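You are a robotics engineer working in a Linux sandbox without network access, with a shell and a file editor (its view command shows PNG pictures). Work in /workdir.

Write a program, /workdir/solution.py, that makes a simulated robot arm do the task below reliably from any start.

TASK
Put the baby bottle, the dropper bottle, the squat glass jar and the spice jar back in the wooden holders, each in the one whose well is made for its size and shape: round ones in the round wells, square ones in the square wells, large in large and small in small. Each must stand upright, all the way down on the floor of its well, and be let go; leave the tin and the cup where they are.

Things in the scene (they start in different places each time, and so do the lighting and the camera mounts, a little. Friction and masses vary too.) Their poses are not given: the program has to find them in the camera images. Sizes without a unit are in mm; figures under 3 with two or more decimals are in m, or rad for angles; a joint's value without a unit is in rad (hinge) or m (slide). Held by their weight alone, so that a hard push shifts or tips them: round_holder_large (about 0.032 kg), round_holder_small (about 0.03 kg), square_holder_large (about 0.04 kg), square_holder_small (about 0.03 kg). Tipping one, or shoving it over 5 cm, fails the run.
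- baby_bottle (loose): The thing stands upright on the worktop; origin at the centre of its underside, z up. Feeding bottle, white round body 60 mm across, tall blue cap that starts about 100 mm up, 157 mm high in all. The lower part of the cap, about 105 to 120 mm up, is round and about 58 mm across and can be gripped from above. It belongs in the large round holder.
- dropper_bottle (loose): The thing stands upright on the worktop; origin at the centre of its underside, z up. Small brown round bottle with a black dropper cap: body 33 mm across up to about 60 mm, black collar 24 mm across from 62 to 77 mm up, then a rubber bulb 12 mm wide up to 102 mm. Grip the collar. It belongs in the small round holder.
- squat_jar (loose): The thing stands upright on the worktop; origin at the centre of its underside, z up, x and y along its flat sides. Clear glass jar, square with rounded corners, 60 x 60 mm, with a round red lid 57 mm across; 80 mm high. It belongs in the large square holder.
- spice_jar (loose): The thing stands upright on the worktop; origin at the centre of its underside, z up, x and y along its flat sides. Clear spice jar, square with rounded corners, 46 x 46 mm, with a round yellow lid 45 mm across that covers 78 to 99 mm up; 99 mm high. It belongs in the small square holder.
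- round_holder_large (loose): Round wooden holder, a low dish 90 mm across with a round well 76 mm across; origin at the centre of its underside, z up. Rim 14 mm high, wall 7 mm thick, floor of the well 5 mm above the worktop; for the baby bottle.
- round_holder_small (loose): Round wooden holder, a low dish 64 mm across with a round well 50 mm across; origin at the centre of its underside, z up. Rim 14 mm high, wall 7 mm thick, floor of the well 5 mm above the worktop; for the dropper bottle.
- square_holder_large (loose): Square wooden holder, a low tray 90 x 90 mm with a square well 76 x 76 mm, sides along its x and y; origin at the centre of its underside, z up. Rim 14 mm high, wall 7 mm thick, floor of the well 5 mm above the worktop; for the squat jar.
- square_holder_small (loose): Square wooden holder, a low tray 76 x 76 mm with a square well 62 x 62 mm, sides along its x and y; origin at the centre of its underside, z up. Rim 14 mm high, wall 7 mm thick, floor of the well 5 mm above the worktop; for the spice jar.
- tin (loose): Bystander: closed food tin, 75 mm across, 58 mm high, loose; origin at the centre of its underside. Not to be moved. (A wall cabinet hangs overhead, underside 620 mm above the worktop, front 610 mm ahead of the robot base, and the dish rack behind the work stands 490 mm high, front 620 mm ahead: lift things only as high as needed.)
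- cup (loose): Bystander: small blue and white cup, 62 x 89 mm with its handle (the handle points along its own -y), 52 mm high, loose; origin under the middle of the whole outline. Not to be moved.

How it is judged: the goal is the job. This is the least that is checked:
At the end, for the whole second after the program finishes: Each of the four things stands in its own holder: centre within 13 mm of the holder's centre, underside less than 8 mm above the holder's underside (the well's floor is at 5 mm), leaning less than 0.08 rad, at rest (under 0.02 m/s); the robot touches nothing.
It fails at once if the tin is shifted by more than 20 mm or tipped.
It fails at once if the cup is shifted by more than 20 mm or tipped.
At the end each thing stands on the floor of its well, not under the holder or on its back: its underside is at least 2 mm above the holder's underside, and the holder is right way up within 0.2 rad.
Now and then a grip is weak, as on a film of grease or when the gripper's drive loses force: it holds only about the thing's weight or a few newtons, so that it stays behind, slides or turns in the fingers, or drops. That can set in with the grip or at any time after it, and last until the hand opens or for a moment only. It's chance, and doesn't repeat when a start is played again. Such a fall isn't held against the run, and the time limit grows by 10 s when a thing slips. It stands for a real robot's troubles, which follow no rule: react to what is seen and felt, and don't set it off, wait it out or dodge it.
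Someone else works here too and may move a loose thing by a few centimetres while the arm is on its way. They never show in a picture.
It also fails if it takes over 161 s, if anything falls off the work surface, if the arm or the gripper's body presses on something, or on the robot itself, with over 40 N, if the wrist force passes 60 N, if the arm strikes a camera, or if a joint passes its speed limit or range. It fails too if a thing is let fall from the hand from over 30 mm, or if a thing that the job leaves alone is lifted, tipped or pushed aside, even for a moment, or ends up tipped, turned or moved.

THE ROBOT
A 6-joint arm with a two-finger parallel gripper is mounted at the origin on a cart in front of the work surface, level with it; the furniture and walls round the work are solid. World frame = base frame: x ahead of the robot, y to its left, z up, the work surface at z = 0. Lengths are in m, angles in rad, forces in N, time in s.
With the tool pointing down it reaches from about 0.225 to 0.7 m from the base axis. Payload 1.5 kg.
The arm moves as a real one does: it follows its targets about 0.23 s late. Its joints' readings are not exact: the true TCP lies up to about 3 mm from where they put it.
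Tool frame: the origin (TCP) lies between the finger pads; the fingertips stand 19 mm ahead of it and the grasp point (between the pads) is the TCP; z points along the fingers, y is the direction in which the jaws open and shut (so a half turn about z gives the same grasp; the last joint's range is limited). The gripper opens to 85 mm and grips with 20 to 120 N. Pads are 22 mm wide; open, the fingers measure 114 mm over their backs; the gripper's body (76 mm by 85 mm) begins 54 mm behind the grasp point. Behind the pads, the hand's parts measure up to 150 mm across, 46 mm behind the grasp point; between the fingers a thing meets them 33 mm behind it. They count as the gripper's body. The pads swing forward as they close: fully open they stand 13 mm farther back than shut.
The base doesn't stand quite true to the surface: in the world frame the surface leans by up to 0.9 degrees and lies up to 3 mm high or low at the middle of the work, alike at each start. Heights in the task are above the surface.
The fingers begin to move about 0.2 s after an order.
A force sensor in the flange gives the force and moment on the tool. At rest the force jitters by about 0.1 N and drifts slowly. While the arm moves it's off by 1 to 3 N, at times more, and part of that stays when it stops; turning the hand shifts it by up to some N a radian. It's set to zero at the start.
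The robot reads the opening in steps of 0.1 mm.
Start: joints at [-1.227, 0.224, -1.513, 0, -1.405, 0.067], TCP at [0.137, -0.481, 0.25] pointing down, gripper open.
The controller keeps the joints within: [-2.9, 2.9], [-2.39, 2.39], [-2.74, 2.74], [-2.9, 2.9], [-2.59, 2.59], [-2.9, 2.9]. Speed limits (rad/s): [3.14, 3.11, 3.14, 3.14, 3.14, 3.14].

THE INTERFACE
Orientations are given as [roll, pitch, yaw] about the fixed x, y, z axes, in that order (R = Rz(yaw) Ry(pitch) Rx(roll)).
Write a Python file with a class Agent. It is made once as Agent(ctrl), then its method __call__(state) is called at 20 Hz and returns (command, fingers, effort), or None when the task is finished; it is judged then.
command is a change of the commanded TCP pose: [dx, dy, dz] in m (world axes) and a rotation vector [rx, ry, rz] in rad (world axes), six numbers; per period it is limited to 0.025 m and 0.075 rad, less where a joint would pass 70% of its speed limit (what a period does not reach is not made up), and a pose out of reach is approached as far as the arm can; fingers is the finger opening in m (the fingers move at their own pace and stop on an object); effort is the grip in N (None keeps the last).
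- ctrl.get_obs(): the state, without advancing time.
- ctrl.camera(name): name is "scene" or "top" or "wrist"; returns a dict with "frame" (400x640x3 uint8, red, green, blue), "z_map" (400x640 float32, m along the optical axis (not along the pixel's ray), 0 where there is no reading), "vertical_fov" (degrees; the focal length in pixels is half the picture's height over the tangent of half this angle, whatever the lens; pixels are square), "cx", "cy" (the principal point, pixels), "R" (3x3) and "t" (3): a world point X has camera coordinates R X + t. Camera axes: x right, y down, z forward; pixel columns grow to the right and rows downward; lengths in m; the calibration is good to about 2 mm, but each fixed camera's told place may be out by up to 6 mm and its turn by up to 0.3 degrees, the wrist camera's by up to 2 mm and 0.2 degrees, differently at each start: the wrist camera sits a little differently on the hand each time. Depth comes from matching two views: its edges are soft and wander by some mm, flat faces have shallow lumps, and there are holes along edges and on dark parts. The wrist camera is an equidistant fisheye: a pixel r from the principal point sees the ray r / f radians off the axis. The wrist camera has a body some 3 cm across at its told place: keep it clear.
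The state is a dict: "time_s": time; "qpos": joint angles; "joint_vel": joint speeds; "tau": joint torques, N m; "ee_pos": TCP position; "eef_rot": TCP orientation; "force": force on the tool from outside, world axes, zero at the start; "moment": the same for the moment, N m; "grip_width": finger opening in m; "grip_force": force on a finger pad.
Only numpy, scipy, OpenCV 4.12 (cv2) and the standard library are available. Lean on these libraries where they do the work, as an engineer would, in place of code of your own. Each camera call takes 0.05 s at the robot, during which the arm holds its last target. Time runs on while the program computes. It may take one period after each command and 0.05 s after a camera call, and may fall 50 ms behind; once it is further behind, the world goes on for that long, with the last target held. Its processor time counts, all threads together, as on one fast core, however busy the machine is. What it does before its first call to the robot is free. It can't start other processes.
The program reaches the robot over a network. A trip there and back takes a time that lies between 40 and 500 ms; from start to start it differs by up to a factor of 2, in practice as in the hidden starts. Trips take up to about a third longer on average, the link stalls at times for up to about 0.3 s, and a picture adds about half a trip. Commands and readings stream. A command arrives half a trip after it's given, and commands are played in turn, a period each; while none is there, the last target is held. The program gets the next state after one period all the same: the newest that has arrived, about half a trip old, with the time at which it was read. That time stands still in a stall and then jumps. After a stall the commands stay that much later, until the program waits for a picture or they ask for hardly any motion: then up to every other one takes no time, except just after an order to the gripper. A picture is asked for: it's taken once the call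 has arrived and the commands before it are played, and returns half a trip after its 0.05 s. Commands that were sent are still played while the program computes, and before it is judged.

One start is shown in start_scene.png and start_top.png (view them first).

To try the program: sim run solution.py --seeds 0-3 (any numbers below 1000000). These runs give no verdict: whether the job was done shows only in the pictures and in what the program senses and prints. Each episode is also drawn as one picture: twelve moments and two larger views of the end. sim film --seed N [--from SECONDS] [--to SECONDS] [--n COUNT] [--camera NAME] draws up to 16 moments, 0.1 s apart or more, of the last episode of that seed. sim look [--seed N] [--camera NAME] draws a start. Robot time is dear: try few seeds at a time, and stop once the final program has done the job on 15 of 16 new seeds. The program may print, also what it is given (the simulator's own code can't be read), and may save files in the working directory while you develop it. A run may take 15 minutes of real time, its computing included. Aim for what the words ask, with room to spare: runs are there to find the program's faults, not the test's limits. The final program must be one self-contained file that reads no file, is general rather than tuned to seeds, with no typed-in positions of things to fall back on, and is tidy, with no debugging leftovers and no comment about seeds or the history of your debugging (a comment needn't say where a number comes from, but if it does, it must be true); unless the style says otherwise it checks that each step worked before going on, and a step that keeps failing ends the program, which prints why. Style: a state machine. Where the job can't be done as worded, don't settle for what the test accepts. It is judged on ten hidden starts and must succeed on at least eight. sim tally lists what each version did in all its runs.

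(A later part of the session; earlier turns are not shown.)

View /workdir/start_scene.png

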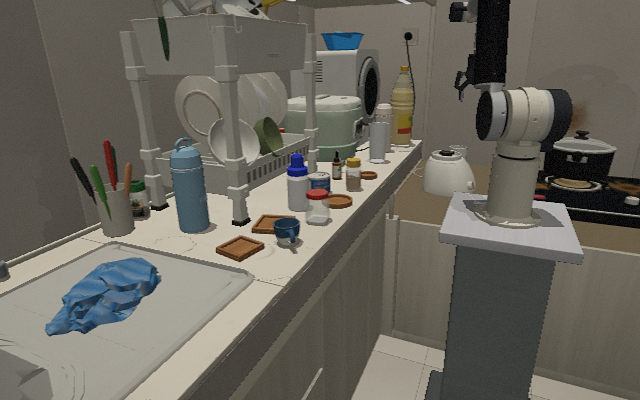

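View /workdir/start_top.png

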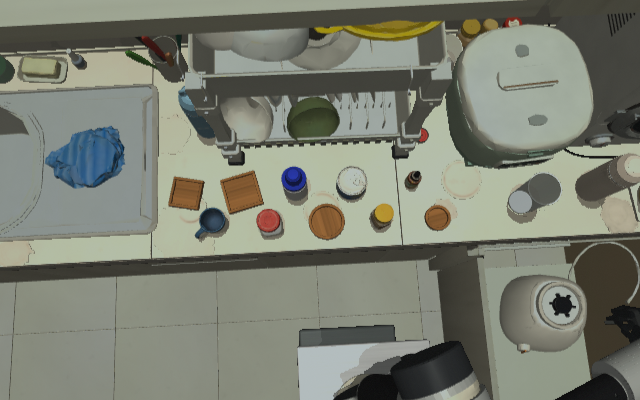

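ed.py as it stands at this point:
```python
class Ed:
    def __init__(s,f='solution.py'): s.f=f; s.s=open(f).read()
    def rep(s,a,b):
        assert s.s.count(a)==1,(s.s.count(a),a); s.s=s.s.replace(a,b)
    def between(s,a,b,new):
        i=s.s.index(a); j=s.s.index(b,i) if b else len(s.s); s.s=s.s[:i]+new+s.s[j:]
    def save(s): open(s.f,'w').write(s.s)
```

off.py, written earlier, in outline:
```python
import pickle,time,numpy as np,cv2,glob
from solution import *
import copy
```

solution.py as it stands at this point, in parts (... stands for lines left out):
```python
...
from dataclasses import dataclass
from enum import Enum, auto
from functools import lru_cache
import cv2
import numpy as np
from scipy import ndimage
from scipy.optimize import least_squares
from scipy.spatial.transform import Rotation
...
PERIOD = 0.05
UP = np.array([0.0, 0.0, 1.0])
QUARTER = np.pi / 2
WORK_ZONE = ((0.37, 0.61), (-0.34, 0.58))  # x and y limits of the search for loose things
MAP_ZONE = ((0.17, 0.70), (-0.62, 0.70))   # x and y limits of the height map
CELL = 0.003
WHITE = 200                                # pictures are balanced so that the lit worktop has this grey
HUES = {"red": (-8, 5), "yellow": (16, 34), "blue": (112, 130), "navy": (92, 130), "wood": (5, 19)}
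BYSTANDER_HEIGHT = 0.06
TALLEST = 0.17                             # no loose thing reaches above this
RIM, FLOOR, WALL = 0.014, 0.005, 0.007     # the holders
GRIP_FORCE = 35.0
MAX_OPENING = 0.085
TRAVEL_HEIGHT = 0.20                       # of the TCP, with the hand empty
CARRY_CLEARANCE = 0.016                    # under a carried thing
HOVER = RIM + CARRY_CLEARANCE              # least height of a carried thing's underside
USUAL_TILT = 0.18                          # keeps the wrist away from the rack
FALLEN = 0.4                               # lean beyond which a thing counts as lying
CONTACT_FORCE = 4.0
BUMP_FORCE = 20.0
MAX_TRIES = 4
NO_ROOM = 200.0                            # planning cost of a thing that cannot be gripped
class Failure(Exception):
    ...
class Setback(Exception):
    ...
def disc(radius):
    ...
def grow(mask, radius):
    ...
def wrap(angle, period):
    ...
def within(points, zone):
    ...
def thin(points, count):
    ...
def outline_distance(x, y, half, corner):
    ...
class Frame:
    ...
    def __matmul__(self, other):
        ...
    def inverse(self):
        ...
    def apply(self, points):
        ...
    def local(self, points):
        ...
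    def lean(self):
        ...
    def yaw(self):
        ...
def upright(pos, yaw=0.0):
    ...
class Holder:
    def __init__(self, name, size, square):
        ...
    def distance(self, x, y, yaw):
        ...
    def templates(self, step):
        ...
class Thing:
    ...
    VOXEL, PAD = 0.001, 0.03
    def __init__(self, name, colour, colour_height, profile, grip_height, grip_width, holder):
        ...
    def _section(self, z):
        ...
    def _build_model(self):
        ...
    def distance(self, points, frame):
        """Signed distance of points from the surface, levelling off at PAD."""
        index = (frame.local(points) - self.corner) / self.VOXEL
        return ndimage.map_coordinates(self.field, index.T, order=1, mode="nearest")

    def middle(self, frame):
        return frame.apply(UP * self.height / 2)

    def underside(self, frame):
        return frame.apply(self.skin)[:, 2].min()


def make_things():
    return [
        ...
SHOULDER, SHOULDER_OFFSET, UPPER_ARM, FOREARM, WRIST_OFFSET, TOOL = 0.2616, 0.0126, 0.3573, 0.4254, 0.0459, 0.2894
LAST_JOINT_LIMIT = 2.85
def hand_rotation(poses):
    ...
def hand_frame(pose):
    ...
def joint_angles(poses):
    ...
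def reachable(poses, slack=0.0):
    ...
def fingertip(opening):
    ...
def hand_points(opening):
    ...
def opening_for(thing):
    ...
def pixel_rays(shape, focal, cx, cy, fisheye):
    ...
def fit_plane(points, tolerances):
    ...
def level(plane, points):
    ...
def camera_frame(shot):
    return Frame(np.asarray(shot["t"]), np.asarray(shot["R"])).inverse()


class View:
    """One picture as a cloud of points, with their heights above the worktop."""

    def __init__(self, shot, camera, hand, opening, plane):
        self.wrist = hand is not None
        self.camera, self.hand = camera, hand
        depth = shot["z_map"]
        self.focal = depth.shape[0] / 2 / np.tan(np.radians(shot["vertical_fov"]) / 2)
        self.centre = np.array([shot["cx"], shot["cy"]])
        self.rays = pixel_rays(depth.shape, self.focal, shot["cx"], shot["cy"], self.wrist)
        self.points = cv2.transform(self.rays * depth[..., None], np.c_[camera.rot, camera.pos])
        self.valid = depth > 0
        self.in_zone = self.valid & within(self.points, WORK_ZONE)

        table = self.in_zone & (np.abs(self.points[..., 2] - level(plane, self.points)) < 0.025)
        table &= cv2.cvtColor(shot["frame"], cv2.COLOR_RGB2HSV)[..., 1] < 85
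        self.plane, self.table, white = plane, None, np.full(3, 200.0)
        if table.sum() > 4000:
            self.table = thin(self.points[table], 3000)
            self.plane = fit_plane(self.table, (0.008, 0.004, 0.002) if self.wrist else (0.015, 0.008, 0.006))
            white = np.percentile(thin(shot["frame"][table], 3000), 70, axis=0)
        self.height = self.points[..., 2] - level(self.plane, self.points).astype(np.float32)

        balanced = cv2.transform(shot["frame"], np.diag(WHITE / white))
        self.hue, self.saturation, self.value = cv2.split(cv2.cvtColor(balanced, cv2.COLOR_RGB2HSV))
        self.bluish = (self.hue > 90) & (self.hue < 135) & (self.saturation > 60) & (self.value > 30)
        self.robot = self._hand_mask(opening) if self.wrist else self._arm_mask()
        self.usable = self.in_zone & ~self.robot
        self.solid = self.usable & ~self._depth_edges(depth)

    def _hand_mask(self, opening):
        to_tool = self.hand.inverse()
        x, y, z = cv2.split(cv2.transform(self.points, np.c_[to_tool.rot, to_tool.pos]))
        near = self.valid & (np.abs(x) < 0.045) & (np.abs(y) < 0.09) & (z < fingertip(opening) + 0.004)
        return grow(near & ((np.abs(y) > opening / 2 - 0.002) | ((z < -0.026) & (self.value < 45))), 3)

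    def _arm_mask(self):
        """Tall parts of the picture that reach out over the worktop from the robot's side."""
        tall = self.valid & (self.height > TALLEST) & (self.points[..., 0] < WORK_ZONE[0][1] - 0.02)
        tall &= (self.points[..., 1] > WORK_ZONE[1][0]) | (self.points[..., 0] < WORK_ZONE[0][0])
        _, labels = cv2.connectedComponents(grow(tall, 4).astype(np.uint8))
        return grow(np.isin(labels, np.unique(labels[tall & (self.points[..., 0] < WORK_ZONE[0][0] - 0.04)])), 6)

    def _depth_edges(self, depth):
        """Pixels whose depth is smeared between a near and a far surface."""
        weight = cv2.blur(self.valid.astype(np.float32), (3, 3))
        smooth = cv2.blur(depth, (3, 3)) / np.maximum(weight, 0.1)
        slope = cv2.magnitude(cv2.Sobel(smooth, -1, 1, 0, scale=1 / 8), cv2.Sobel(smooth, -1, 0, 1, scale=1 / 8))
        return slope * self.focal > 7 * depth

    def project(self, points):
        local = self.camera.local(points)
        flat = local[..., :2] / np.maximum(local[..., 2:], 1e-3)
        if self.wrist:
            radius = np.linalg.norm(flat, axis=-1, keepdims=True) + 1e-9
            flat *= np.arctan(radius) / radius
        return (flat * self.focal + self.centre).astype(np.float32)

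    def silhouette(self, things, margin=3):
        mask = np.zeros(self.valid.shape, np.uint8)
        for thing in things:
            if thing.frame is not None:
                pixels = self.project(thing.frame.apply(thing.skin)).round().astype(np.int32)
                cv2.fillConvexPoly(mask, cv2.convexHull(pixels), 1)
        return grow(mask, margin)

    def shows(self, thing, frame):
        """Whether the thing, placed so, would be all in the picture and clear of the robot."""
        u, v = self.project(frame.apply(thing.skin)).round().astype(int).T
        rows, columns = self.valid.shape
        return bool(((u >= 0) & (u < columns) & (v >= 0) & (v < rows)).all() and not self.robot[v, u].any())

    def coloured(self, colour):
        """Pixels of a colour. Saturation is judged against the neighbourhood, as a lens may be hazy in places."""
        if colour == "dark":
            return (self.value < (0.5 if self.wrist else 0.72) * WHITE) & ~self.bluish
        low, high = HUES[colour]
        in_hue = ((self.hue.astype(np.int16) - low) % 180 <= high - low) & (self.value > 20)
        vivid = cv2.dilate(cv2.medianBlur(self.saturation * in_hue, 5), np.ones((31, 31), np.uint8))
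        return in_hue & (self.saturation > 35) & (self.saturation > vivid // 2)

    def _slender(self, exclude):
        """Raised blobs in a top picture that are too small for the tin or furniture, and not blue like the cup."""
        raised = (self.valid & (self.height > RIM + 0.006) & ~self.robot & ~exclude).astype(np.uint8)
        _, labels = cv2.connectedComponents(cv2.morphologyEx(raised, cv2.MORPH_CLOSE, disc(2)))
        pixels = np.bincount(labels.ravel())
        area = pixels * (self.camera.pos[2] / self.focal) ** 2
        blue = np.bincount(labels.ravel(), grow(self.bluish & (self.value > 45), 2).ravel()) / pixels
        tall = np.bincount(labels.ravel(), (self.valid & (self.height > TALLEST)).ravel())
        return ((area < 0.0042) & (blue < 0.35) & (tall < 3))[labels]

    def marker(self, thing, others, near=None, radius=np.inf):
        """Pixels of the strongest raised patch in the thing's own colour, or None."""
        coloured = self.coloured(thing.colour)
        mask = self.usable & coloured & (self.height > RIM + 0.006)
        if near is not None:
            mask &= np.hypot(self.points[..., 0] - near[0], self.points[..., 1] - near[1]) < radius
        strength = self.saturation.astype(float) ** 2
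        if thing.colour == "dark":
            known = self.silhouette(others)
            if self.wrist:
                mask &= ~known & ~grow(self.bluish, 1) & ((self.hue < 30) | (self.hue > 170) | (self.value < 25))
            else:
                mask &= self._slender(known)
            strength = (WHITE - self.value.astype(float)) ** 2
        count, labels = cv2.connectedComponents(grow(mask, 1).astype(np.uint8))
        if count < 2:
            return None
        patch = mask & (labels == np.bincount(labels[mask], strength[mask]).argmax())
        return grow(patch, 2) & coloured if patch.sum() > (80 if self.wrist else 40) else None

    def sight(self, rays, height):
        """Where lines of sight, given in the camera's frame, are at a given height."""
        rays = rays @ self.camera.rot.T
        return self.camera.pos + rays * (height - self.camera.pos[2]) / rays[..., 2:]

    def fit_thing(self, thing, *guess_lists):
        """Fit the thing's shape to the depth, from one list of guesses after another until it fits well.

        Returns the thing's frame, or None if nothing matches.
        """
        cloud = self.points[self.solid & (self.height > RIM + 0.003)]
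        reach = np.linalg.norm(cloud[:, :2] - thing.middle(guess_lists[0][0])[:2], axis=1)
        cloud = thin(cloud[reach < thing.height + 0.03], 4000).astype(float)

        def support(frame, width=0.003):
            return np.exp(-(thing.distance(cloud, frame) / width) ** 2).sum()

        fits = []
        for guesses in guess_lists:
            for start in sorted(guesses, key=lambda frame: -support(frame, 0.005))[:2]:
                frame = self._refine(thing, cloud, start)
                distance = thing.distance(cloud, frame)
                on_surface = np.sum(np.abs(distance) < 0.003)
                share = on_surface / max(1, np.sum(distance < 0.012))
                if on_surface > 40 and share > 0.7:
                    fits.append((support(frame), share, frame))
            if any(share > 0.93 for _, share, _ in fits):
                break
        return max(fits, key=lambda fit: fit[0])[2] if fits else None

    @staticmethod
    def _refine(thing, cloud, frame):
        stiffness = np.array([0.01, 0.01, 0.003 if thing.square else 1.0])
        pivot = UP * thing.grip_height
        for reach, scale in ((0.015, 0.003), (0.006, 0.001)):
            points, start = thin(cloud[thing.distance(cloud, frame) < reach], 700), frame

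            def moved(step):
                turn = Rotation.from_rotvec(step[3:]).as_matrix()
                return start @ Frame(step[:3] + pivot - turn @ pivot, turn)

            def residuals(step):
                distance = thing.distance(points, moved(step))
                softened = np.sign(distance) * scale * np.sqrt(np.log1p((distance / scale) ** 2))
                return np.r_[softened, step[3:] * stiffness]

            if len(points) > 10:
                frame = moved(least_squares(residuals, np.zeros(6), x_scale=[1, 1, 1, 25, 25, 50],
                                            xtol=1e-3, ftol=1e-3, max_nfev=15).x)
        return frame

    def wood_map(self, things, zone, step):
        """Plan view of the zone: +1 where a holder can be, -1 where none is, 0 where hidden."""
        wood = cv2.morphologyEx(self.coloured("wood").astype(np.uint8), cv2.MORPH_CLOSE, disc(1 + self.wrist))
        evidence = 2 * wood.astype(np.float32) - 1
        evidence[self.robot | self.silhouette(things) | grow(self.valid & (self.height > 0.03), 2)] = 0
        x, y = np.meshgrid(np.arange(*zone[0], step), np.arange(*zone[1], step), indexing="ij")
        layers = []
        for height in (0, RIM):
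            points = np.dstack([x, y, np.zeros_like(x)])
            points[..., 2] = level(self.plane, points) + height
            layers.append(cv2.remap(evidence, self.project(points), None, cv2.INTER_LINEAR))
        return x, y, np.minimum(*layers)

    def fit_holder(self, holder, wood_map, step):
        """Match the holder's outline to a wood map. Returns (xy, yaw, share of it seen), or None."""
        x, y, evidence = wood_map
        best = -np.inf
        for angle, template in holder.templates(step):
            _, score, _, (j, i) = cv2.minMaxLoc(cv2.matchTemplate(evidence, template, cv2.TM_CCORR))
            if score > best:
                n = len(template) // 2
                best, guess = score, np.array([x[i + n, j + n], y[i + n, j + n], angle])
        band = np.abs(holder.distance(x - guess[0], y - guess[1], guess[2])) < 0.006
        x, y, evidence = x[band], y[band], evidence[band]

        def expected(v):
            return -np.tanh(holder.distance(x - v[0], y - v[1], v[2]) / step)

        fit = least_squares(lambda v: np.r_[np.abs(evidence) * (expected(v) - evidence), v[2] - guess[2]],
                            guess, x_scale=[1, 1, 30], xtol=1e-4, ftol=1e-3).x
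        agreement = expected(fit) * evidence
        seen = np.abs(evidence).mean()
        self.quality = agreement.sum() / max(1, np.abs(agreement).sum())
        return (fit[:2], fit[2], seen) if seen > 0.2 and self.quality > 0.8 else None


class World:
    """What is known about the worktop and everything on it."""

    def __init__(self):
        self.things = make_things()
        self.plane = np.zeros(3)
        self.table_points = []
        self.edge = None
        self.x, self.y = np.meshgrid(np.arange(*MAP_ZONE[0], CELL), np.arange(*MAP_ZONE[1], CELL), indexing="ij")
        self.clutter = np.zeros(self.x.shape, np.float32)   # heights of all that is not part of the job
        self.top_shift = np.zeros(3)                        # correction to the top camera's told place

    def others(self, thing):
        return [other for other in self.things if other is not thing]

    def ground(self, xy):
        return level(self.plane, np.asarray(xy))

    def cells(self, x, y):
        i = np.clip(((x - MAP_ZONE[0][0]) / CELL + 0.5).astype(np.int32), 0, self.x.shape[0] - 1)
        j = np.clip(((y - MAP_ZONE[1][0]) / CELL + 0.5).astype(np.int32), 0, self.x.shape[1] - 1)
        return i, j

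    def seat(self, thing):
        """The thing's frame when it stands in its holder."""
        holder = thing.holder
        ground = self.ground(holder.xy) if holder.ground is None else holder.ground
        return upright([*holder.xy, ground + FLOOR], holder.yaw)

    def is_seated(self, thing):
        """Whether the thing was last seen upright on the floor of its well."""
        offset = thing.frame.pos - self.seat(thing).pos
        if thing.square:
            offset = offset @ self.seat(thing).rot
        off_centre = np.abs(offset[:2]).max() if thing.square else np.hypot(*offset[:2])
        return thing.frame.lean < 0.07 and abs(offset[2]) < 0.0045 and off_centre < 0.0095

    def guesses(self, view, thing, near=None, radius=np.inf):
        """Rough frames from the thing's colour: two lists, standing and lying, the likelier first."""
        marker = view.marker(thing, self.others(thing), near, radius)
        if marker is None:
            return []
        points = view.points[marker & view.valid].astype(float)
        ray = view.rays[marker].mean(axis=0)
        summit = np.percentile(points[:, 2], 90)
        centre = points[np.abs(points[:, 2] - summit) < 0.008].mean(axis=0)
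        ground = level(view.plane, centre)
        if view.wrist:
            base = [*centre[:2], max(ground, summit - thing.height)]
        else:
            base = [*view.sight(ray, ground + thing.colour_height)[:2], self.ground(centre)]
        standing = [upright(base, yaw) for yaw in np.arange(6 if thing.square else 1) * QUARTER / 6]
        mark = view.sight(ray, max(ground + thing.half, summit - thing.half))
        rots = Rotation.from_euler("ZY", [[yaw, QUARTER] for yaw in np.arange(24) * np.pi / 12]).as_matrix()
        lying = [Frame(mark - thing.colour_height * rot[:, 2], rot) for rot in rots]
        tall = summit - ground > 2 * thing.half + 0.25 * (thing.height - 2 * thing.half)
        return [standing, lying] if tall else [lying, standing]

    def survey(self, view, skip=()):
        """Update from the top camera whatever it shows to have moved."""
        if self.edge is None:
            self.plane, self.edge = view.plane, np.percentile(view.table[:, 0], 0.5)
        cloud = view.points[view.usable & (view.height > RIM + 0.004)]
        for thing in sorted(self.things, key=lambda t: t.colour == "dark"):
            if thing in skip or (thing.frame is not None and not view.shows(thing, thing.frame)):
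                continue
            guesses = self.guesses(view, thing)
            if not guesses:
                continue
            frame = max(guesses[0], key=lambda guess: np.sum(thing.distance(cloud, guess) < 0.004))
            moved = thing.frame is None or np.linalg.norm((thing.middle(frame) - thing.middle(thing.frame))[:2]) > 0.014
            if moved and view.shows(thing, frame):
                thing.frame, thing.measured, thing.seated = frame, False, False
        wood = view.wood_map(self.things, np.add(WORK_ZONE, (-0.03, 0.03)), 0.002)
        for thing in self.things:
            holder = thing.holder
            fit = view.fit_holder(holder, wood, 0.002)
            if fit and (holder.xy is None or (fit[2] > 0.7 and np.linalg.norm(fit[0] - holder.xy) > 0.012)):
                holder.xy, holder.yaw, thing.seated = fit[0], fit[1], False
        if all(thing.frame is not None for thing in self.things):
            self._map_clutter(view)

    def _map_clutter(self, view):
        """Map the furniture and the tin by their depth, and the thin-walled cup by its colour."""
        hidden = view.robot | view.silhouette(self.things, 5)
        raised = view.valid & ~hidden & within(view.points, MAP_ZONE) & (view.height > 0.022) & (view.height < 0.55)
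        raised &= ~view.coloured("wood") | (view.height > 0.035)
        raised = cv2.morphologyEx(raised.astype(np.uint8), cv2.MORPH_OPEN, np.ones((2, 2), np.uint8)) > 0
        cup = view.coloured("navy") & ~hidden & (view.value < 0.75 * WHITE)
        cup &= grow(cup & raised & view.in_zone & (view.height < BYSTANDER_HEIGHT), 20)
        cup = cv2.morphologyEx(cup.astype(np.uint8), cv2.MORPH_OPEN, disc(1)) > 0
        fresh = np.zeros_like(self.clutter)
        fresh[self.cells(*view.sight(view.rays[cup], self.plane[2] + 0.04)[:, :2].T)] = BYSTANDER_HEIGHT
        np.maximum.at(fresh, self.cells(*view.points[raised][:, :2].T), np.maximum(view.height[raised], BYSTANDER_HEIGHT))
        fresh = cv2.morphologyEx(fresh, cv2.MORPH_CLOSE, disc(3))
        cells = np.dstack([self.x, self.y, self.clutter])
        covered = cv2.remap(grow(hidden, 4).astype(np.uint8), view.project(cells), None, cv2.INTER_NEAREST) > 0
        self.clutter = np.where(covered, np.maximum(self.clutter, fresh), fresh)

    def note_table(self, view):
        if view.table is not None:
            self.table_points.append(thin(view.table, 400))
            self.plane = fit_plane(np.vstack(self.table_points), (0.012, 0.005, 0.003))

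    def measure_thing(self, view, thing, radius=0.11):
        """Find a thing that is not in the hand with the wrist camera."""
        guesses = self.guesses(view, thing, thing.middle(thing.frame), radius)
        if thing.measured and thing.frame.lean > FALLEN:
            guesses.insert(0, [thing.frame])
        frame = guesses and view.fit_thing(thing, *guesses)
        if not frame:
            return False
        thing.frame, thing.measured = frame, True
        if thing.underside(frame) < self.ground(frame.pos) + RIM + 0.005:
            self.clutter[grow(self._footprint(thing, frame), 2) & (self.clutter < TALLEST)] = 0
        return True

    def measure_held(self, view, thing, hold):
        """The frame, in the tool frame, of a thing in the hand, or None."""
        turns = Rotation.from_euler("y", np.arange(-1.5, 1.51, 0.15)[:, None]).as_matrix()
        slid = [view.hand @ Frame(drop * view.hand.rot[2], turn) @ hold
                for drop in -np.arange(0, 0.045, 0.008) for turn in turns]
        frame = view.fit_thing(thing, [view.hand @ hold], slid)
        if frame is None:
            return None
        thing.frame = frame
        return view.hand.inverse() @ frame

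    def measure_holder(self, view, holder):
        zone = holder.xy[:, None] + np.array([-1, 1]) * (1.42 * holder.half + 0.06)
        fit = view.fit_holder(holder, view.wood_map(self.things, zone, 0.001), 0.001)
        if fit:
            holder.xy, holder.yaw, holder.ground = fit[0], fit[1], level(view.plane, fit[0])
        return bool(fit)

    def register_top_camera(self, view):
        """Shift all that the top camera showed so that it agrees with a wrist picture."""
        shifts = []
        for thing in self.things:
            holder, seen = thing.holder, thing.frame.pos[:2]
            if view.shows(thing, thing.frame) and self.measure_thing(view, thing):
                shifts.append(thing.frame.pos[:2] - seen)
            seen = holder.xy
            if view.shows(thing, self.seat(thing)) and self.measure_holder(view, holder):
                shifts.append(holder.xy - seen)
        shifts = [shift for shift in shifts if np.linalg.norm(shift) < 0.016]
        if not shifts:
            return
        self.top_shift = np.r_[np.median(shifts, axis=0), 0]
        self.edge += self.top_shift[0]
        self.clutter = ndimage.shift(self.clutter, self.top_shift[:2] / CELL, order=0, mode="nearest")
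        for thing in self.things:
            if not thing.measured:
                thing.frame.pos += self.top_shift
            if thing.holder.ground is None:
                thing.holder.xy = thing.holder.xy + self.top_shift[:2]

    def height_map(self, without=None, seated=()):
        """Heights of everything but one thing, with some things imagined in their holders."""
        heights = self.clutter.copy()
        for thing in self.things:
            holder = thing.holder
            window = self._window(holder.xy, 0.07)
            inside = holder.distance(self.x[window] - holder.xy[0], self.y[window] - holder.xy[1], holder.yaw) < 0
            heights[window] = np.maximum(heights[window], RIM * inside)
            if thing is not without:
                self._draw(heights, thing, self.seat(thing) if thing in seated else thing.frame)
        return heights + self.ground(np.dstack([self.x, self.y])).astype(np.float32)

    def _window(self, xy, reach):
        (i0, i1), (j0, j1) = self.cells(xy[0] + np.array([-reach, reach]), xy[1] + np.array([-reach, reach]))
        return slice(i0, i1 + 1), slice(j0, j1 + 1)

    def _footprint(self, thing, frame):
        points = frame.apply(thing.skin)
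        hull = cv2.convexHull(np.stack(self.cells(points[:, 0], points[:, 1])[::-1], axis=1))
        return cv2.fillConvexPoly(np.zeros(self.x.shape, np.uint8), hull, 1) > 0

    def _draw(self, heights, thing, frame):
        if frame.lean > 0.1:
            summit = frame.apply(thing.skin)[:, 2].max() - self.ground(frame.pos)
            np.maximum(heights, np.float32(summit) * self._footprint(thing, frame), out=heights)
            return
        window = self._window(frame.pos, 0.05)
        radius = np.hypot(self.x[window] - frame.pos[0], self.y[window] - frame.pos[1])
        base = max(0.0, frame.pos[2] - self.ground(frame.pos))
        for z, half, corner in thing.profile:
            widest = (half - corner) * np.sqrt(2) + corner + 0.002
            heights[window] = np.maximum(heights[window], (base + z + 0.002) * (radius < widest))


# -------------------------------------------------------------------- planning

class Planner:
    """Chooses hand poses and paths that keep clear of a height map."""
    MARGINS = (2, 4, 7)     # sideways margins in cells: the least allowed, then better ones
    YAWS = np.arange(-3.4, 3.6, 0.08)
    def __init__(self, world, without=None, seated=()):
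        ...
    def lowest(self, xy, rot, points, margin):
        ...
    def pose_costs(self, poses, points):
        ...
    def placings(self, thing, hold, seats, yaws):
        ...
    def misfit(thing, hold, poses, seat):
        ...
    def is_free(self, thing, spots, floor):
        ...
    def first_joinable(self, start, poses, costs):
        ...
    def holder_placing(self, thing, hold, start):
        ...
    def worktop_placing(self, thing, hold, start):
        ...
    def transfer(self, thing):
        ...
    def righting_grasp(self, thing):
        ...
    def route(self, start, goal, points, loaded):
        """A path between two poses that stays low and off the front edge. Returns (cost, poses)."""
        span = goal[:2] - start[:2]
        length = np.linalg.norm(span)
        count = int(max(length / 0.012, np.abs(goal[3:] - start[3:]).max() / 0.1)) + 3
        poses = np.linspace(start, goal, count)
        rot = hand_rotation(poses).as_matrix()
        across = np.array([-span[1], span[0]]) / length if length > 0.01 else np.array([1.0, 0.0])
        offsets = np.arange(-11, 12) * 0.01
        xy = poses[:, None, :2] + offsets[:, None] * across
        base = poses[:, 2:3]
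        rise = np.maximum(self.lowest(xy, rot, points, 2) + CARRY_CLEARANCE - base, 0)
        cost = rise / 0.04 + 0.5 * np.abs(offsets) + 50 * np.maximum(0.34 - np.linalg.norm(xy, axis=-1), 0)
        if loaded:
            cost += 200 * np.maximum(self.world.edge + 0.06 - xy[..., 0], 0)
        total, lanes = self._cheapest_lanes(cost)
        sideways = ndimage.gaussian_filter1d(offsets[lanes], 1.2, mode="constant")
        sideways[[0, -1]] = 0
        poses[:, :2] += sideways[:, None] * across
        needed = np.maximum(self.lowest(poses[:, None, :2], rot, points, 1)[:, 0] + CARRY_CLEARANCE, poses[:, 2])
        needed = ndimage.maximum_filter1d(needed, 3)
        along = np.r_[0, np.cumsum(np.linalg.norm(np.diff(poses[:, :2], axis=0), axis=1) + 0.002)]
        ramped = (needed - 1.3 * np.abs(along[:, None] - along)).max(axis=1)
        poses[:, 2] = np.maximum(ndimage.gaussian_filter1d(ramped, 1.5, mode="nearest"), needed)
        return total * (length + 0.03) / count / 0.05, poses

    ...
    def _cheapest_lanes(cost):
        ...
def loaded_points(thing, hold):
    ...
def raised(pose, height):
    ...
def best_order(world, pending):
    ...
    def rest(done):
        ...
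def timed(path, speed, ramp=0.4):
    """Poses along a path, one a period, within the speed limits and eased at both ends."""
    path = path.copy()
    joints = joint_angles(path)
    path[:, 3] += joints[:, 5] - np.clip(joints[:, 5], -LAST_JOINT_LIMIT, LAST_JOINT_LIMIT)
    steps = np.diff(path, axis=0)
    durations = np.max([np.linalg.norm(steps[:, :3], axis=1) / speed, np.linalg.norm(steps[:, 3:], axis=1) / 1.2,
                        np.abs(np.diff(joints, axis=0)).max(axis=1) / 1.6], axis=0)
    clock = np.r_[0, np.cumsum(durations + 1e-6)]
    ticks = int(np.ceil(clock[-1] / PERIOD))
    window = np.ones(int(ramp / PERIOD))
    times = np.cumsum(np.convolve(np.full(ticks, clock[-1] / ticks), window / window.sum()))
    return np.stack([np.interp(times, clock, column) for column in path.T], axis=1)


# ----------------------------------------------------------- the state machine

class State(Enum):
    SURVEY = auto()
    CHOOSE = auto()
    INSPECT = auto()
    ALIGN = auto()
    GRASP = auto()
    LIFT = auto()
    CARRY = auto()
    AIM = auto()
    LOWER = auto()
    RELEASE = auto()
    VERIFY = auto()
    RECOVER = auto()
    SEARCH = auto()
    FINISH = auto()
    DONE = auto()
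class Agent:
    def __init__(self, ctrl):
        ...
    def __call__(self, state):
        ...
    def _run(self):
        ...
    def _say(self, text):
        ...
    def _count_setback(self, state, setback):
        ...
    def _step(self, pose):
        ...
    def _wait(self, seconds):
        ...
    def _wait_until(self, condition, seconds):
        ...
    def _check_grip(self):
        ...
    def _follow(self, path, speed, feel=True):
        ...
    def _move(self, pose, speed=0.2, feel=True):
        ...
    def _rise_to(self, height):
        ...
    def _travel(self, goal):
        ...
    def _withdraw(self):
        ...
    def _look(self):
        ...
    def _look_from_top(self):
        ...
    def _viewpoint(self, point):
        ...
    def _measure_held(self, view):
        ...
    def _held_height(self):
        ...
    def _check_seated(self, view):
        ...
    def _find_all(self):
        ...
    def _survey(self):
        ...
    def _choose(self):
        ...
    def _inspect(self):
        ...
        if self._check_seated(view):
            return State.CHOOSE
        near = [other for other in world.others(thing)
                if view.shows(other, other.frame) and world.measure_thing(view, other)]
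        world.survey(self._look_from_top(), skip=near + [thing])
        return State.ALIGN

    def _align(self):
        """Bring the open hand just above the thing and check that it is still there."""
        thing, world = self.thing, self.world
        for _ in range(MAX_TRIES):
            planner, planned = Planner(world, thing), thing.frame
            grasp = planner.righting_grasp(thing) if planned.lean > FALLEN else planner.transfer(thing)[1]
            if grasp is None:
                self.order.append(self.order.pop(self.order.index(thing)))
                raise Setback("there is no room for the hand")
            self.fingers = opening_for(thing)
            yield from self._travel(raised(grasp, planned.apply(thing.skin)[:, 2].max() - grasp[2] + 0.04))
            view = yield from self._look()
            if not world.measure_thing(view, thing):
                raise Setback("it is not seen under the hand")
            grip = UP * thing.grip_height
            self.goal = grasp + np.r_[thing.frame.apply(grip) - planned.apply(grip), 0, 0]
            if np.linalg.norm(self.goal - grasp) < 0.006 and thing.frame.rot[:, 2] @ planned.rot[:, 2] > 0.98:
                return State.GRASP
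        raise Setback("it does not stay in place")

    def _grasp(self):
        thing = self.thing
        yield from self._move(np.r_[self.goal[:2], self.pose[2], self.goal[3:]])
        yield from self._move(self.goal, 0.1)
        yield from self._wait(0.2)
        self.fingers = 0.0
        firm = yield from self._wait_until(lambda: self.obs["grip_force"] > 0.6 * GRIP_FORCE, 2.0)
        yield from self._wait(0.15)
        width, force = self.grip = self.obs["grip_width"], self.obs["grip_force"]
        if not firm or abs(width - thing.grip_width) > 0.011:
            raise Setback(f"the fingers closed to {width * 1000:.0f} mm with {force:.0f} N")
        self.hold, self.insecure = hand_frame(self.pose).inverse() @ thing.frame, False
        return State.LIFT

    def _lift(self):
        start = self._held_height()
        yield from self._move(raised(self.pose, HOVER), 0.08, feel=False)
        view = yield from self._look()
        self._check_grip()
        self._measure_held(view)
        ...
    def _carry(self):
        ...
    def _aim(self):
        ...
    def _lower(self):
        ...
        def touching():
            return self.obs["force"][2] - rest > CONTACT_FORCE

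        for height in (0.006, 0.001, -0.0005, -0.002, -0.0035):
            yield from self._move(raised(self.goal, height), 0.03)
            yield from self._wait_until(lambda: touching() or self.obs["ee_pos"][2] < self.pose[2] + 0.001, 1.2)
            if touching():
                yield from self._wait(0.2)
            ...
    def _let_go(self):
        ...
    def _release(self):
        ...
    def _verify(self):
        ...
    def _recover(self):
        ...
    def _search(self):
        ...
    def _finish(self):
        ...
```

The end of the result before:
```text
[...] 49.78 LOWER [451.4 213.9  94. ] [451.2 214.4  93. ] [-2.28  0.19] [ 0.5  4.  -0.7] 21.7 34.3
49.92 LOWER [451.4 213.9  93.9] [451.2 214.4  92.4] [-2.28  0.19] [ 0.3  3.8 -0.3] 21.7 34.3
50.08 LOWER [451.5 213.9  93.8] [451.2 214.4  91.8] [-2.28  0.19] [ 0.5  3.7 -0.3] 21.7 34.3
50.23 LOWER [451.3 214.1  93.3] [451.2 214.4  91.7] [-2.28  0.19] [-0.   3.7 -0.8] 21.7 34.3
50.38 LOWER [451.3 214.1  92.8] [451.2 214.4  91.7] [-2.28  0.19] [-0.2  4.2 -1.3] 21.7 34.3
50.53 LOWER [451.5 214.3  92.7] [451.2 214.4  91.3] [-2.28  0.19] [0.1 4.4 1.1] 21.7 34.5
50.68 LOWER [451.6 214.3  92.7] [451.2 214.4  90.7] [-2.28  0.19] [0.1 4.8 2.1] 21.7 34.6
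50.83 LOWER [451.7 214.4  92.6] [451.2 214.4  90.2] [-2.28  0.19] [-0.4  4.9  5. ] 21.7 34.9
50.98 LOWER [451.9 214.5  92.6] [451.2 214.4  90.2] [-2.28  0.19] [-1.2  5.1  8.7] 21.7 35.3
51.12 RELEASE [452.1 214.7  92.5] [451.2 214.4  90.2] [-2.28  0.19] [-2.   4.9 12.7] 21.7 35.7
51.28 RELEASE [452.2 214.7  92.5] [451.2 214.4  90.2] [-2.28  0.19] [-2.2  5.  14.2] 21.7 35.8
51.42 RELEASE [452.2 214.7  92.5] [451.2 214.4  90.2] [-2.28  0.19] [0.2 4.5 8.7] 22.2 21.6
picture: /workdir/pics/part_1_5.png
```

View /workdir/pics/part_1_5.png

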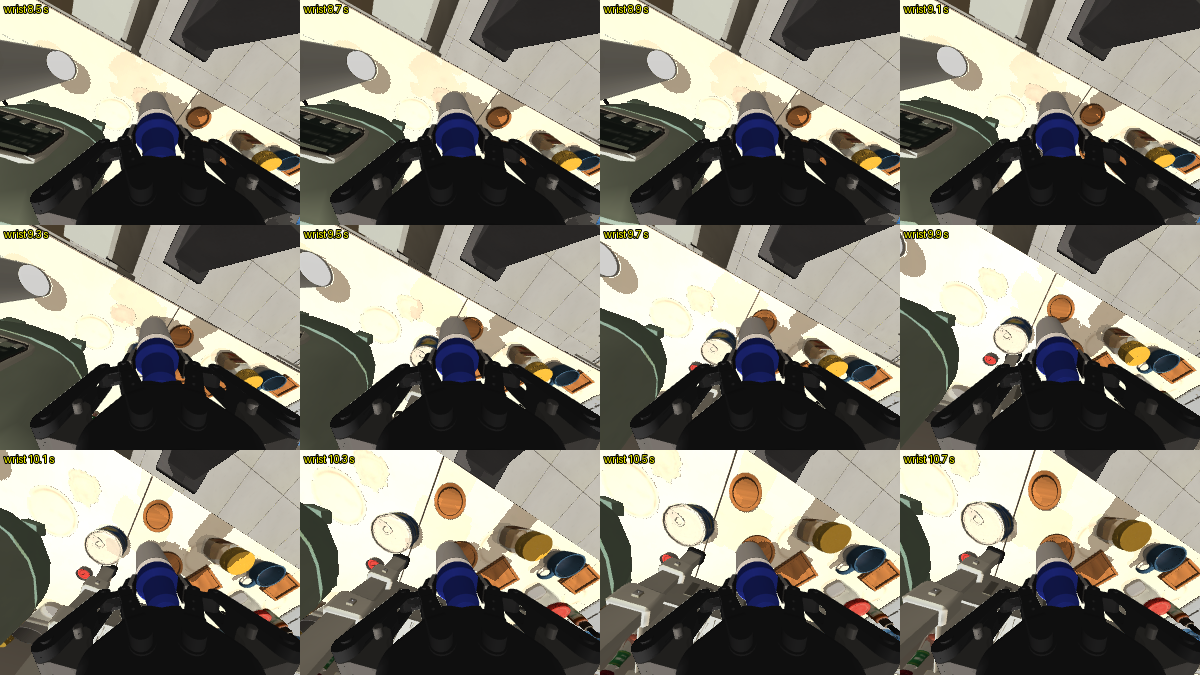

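```bash
cd /workdir; python3 - <<'E'
from ed import Ed
e=Ed()
e.rep('MARGINS = (2, 4, 7)     #','MARGINS = (2, 4, 7, 13)  #')
e.rep('''        rise = np.maximum(self.lowest(xy, rot, points, 2) + CARRY_CLEARANCE - base, 0)
        cost = rise / 0.04 + 0.5''','''        rise = [np.maximum(self.lowest(xy, rot, points, margin) + CARRY_CLEARANCE - base, 0) for margin in (2, 3)]
        cost = 20 * rise[0] + 8 * rise[1] + 0.5''')
e.between('    def _align','        yield from self._wait(0.2)\n        self.fingers = 0.0','''    def _align(self):
        """Choose a grasp and bring the open hand to just above the thing."""
        thing = self.thing
        planner = Planner(self.world, thing)
        self.goal = planner.righting_grasp(thing) if thing.frame.lean > FALLEN else planner.transfer(thing)[1]
        if self.goal is None:
            self.order.append(self.order.pop(self.order.index(thing)))
            raise Setback("there is no room for the hand")
        self.fingers = opening_for(thing)
        yield from self._travel(raised(self.goal, thing.summit(thing.frame) + 0.03 - self.goal[2]))
        return State.DESCEND

    def _descend(self):
        """Sink round the thing in stages, checking before each that it is still between the fingers."""
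        thing, grip = self.thing, UP * self.thing.grip_height
        while True:
            expected = thing.frame
            if not self.world.measure_thing((yield from self._look()), thing):
                raise Setback("it is not seen under the hand")
            shift = thing.frame.apply(grip) - expected.apply(grip)
            if np.linalg.norm(shift) > 0.007 or thing.frame.rot[:, 2] @ expected.rot[:, 2] < 0.98:
                raise Setback("it has moved")
            self.goal[:3] += shift
            height = self.pose[2] - self.goal[2]
            if height < 0.005:
                return State.GRASP
            if np.linalg.norm(shift[:2]) > 0.002:
                yield from self._move(raised(self.goal, height))
            yield from self._move(raised(self.goal, height / 2 if height > 0.055 else 0), 0.1)

    def _grasp(self):
        thing = self.thing
        if np.linalg.norm(self.goal - self.pose) > 0.002:
            yield from self._move(self.goal)
''')
e.rep('''        yield from self._wait(0.2)
        self.fingers = 0.0''','''        self.fingers = 0.0''')
e.rep('''    ALIGN = auto()
''','''    ALIGN = auto()
    DESCEND = auto()
''')
e.rep('''    def underside(self, frame):''','''    def summit(self, frame):
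        return frame.apply(self.skin)[:, 2].max()

    def underside(self, frame):''')
e.rep('summit = frame.apply(thing.skin)[:, 2].max() - self','summit = thing.summit(frame) - self')
e.save()
E
cat > ly.py <<'E'
from off import *
rng=np.random.default_rng(0);res={}
for f in sorted(glob.glob('d/t_*'))[:20]:
    d=pickle.load(open(f,'rb'));W=fresh()
    v=View(d['top'],camera_frame(d['top']),None,0,W.plane);W.survey(v)
    for th in W.things:
        keep=th.frame;pl=Planner(W,th);H=W.height_map(th)-W.ground(np.dstack([W.x,W.y]));n=0
        for _ in range(3000):
            h=rng.uniform(-np.pi,np.pi);R=Rotation.from_euler('ZY',[h,QUARTER]).as_matrix();m=np.array([rng.uniform(.42,.57),rng.uniform(-.22,.42),0]);m[2]=W.ground(m)+th.half
            th.frame=Frame(m-R[:,2]*th.height/2,R)
            if H[W._footprint(th,th.frame)].max()>.003: continue
            t=time.time();g=pl.righting_grasp(th);t=time.time()-t;kind='none'
            if g is not None:
                hold=hand_frame(g).inverse()@th.frame;p=pl.holder_placing(th,hold,g);kind='holder' if p else 'aside';p=p or pl.worktop_placing(th,hold,g)
                _,path=pl.route(raised(g,HOVER),raised(p[1],HOVER),loaded_points(th,hold),True)
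                if not reachable(path,.2).all(): kind='badpath'
            else:
                a,b=pl.holder_placing,pl.worktop_placing;pl.holder_placing=lambda *x:1
                kind='noplace' if pl.righting_grasp(th) is not None else 'nograsp';pl.holder_placing=a
            res.setdefault(th.name,[]).append((kind,round(h,1),round(t,1)));n+=1
            if n==2: break
        th.frame=keep
import collections
for k,r in res.items(): print(k,collections.Counter(a[0] for a in r),max(a[2] for a in r),[(a[0][2:5],a[1]) for a in r if a[0] not in('holder','aside')])
E
OMP_NUM_THREADS=1 python3 ly.py
```

```text
baby bottle Counter({'holder': 26, 'nograsp': 11, 'badpath': 1, 'noplace': 1, 'aside': 1}) 0.1 [('gra', -1.8), ('gra', 1.5), ('gra', 0.0), ('gra', -0.3), ('dpa', 2.5), ('gra', 0.5), ('pla', -0.7), ('gra', -2.4), ('gra', -1.7), ('gra', -2.7), ('gra', 0.2), ('gra', 0.5), ('gra', -0.7)]
dropper bottle Counter({'nograsp': 26, 'holder': 11, 'noplace': 1, 'badpath': 1, 'aside': 1}) 0.1 [('gra', 0.2), ('gra', 1.6), ('gra', 0.4), ('pla', 0.3), ('gra', 1.8), ('dpa', -2.8), ('gra', 2.2), ('gra', 0.2), ('gra', -0.3), ('gra', -2.6), ('gra', -3.0), ('gra', -1.2), ('gra', 1.8), ('gra', 0.3), ('gra', -0.4), ('gra', -0.9), ('gra', 3.1), ('gra', 2.4), ('gra', 2.9), ('gra', -3.0), ('gra', 1.8), ('gra', 2.5), ('gra', 2.1), ('gra', -2.2), ('gra', 0.0), ('gra', -0.0), ('gra', -2.6), ('gra', -1.5)]
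squat jar Counter({'nograsp': 19, 'holder': 15, 'aside': 6}) 0.1 [('gra', -3.0), ('gra', 0.3), ('gra', 1.9), ('gra', 0.2), ('gra', -0.3), ('gra', 1.1), ('gra', 0.3), ('gra', 0.9), ('gra', 0.4), ('gra', -3.1), ('gra', 0.0), ('gra', -2.3), ('gra', -2.5), ('gra', 2.9), ('gra', 3.0), ('gra', -0.5), ('gra', -0.6), ('gra', -2.7), ('gra', 0.3)]
spice jar Counter({'nograsp': 30, 'aside': 8, 'holder': 1, 'noplace': 1}) 0.1 [('gra', -1.9), ('gra', 2.8), ('gra', -1.4), ('gra', -0.9), ('gra', -2.8), ('gra', 0.5), ('gra', 1.3), ('gra', 1.3), ('gra', -0.7), ('gra', 1.7), ('gra', -0.6), ('gra', -2.8), ('gra', -0.2), ('gra', 1.3), ('gra', 2.9), ('gra', -2.5), ('gra', 1.5), ('gra', -2.7), ('pla', 2.6), ('gra', -2.7), ('gra', -2.1), ('gra', 0.3), ('gra', 0.3), ('gra', -0.8), ('gra', -2.9), ('gra', -0.6), ('gra', -3.0), ('gra', 1.4), ('gra', -1.3), ('gra', -2.8), ('gra', 0.3)]
```

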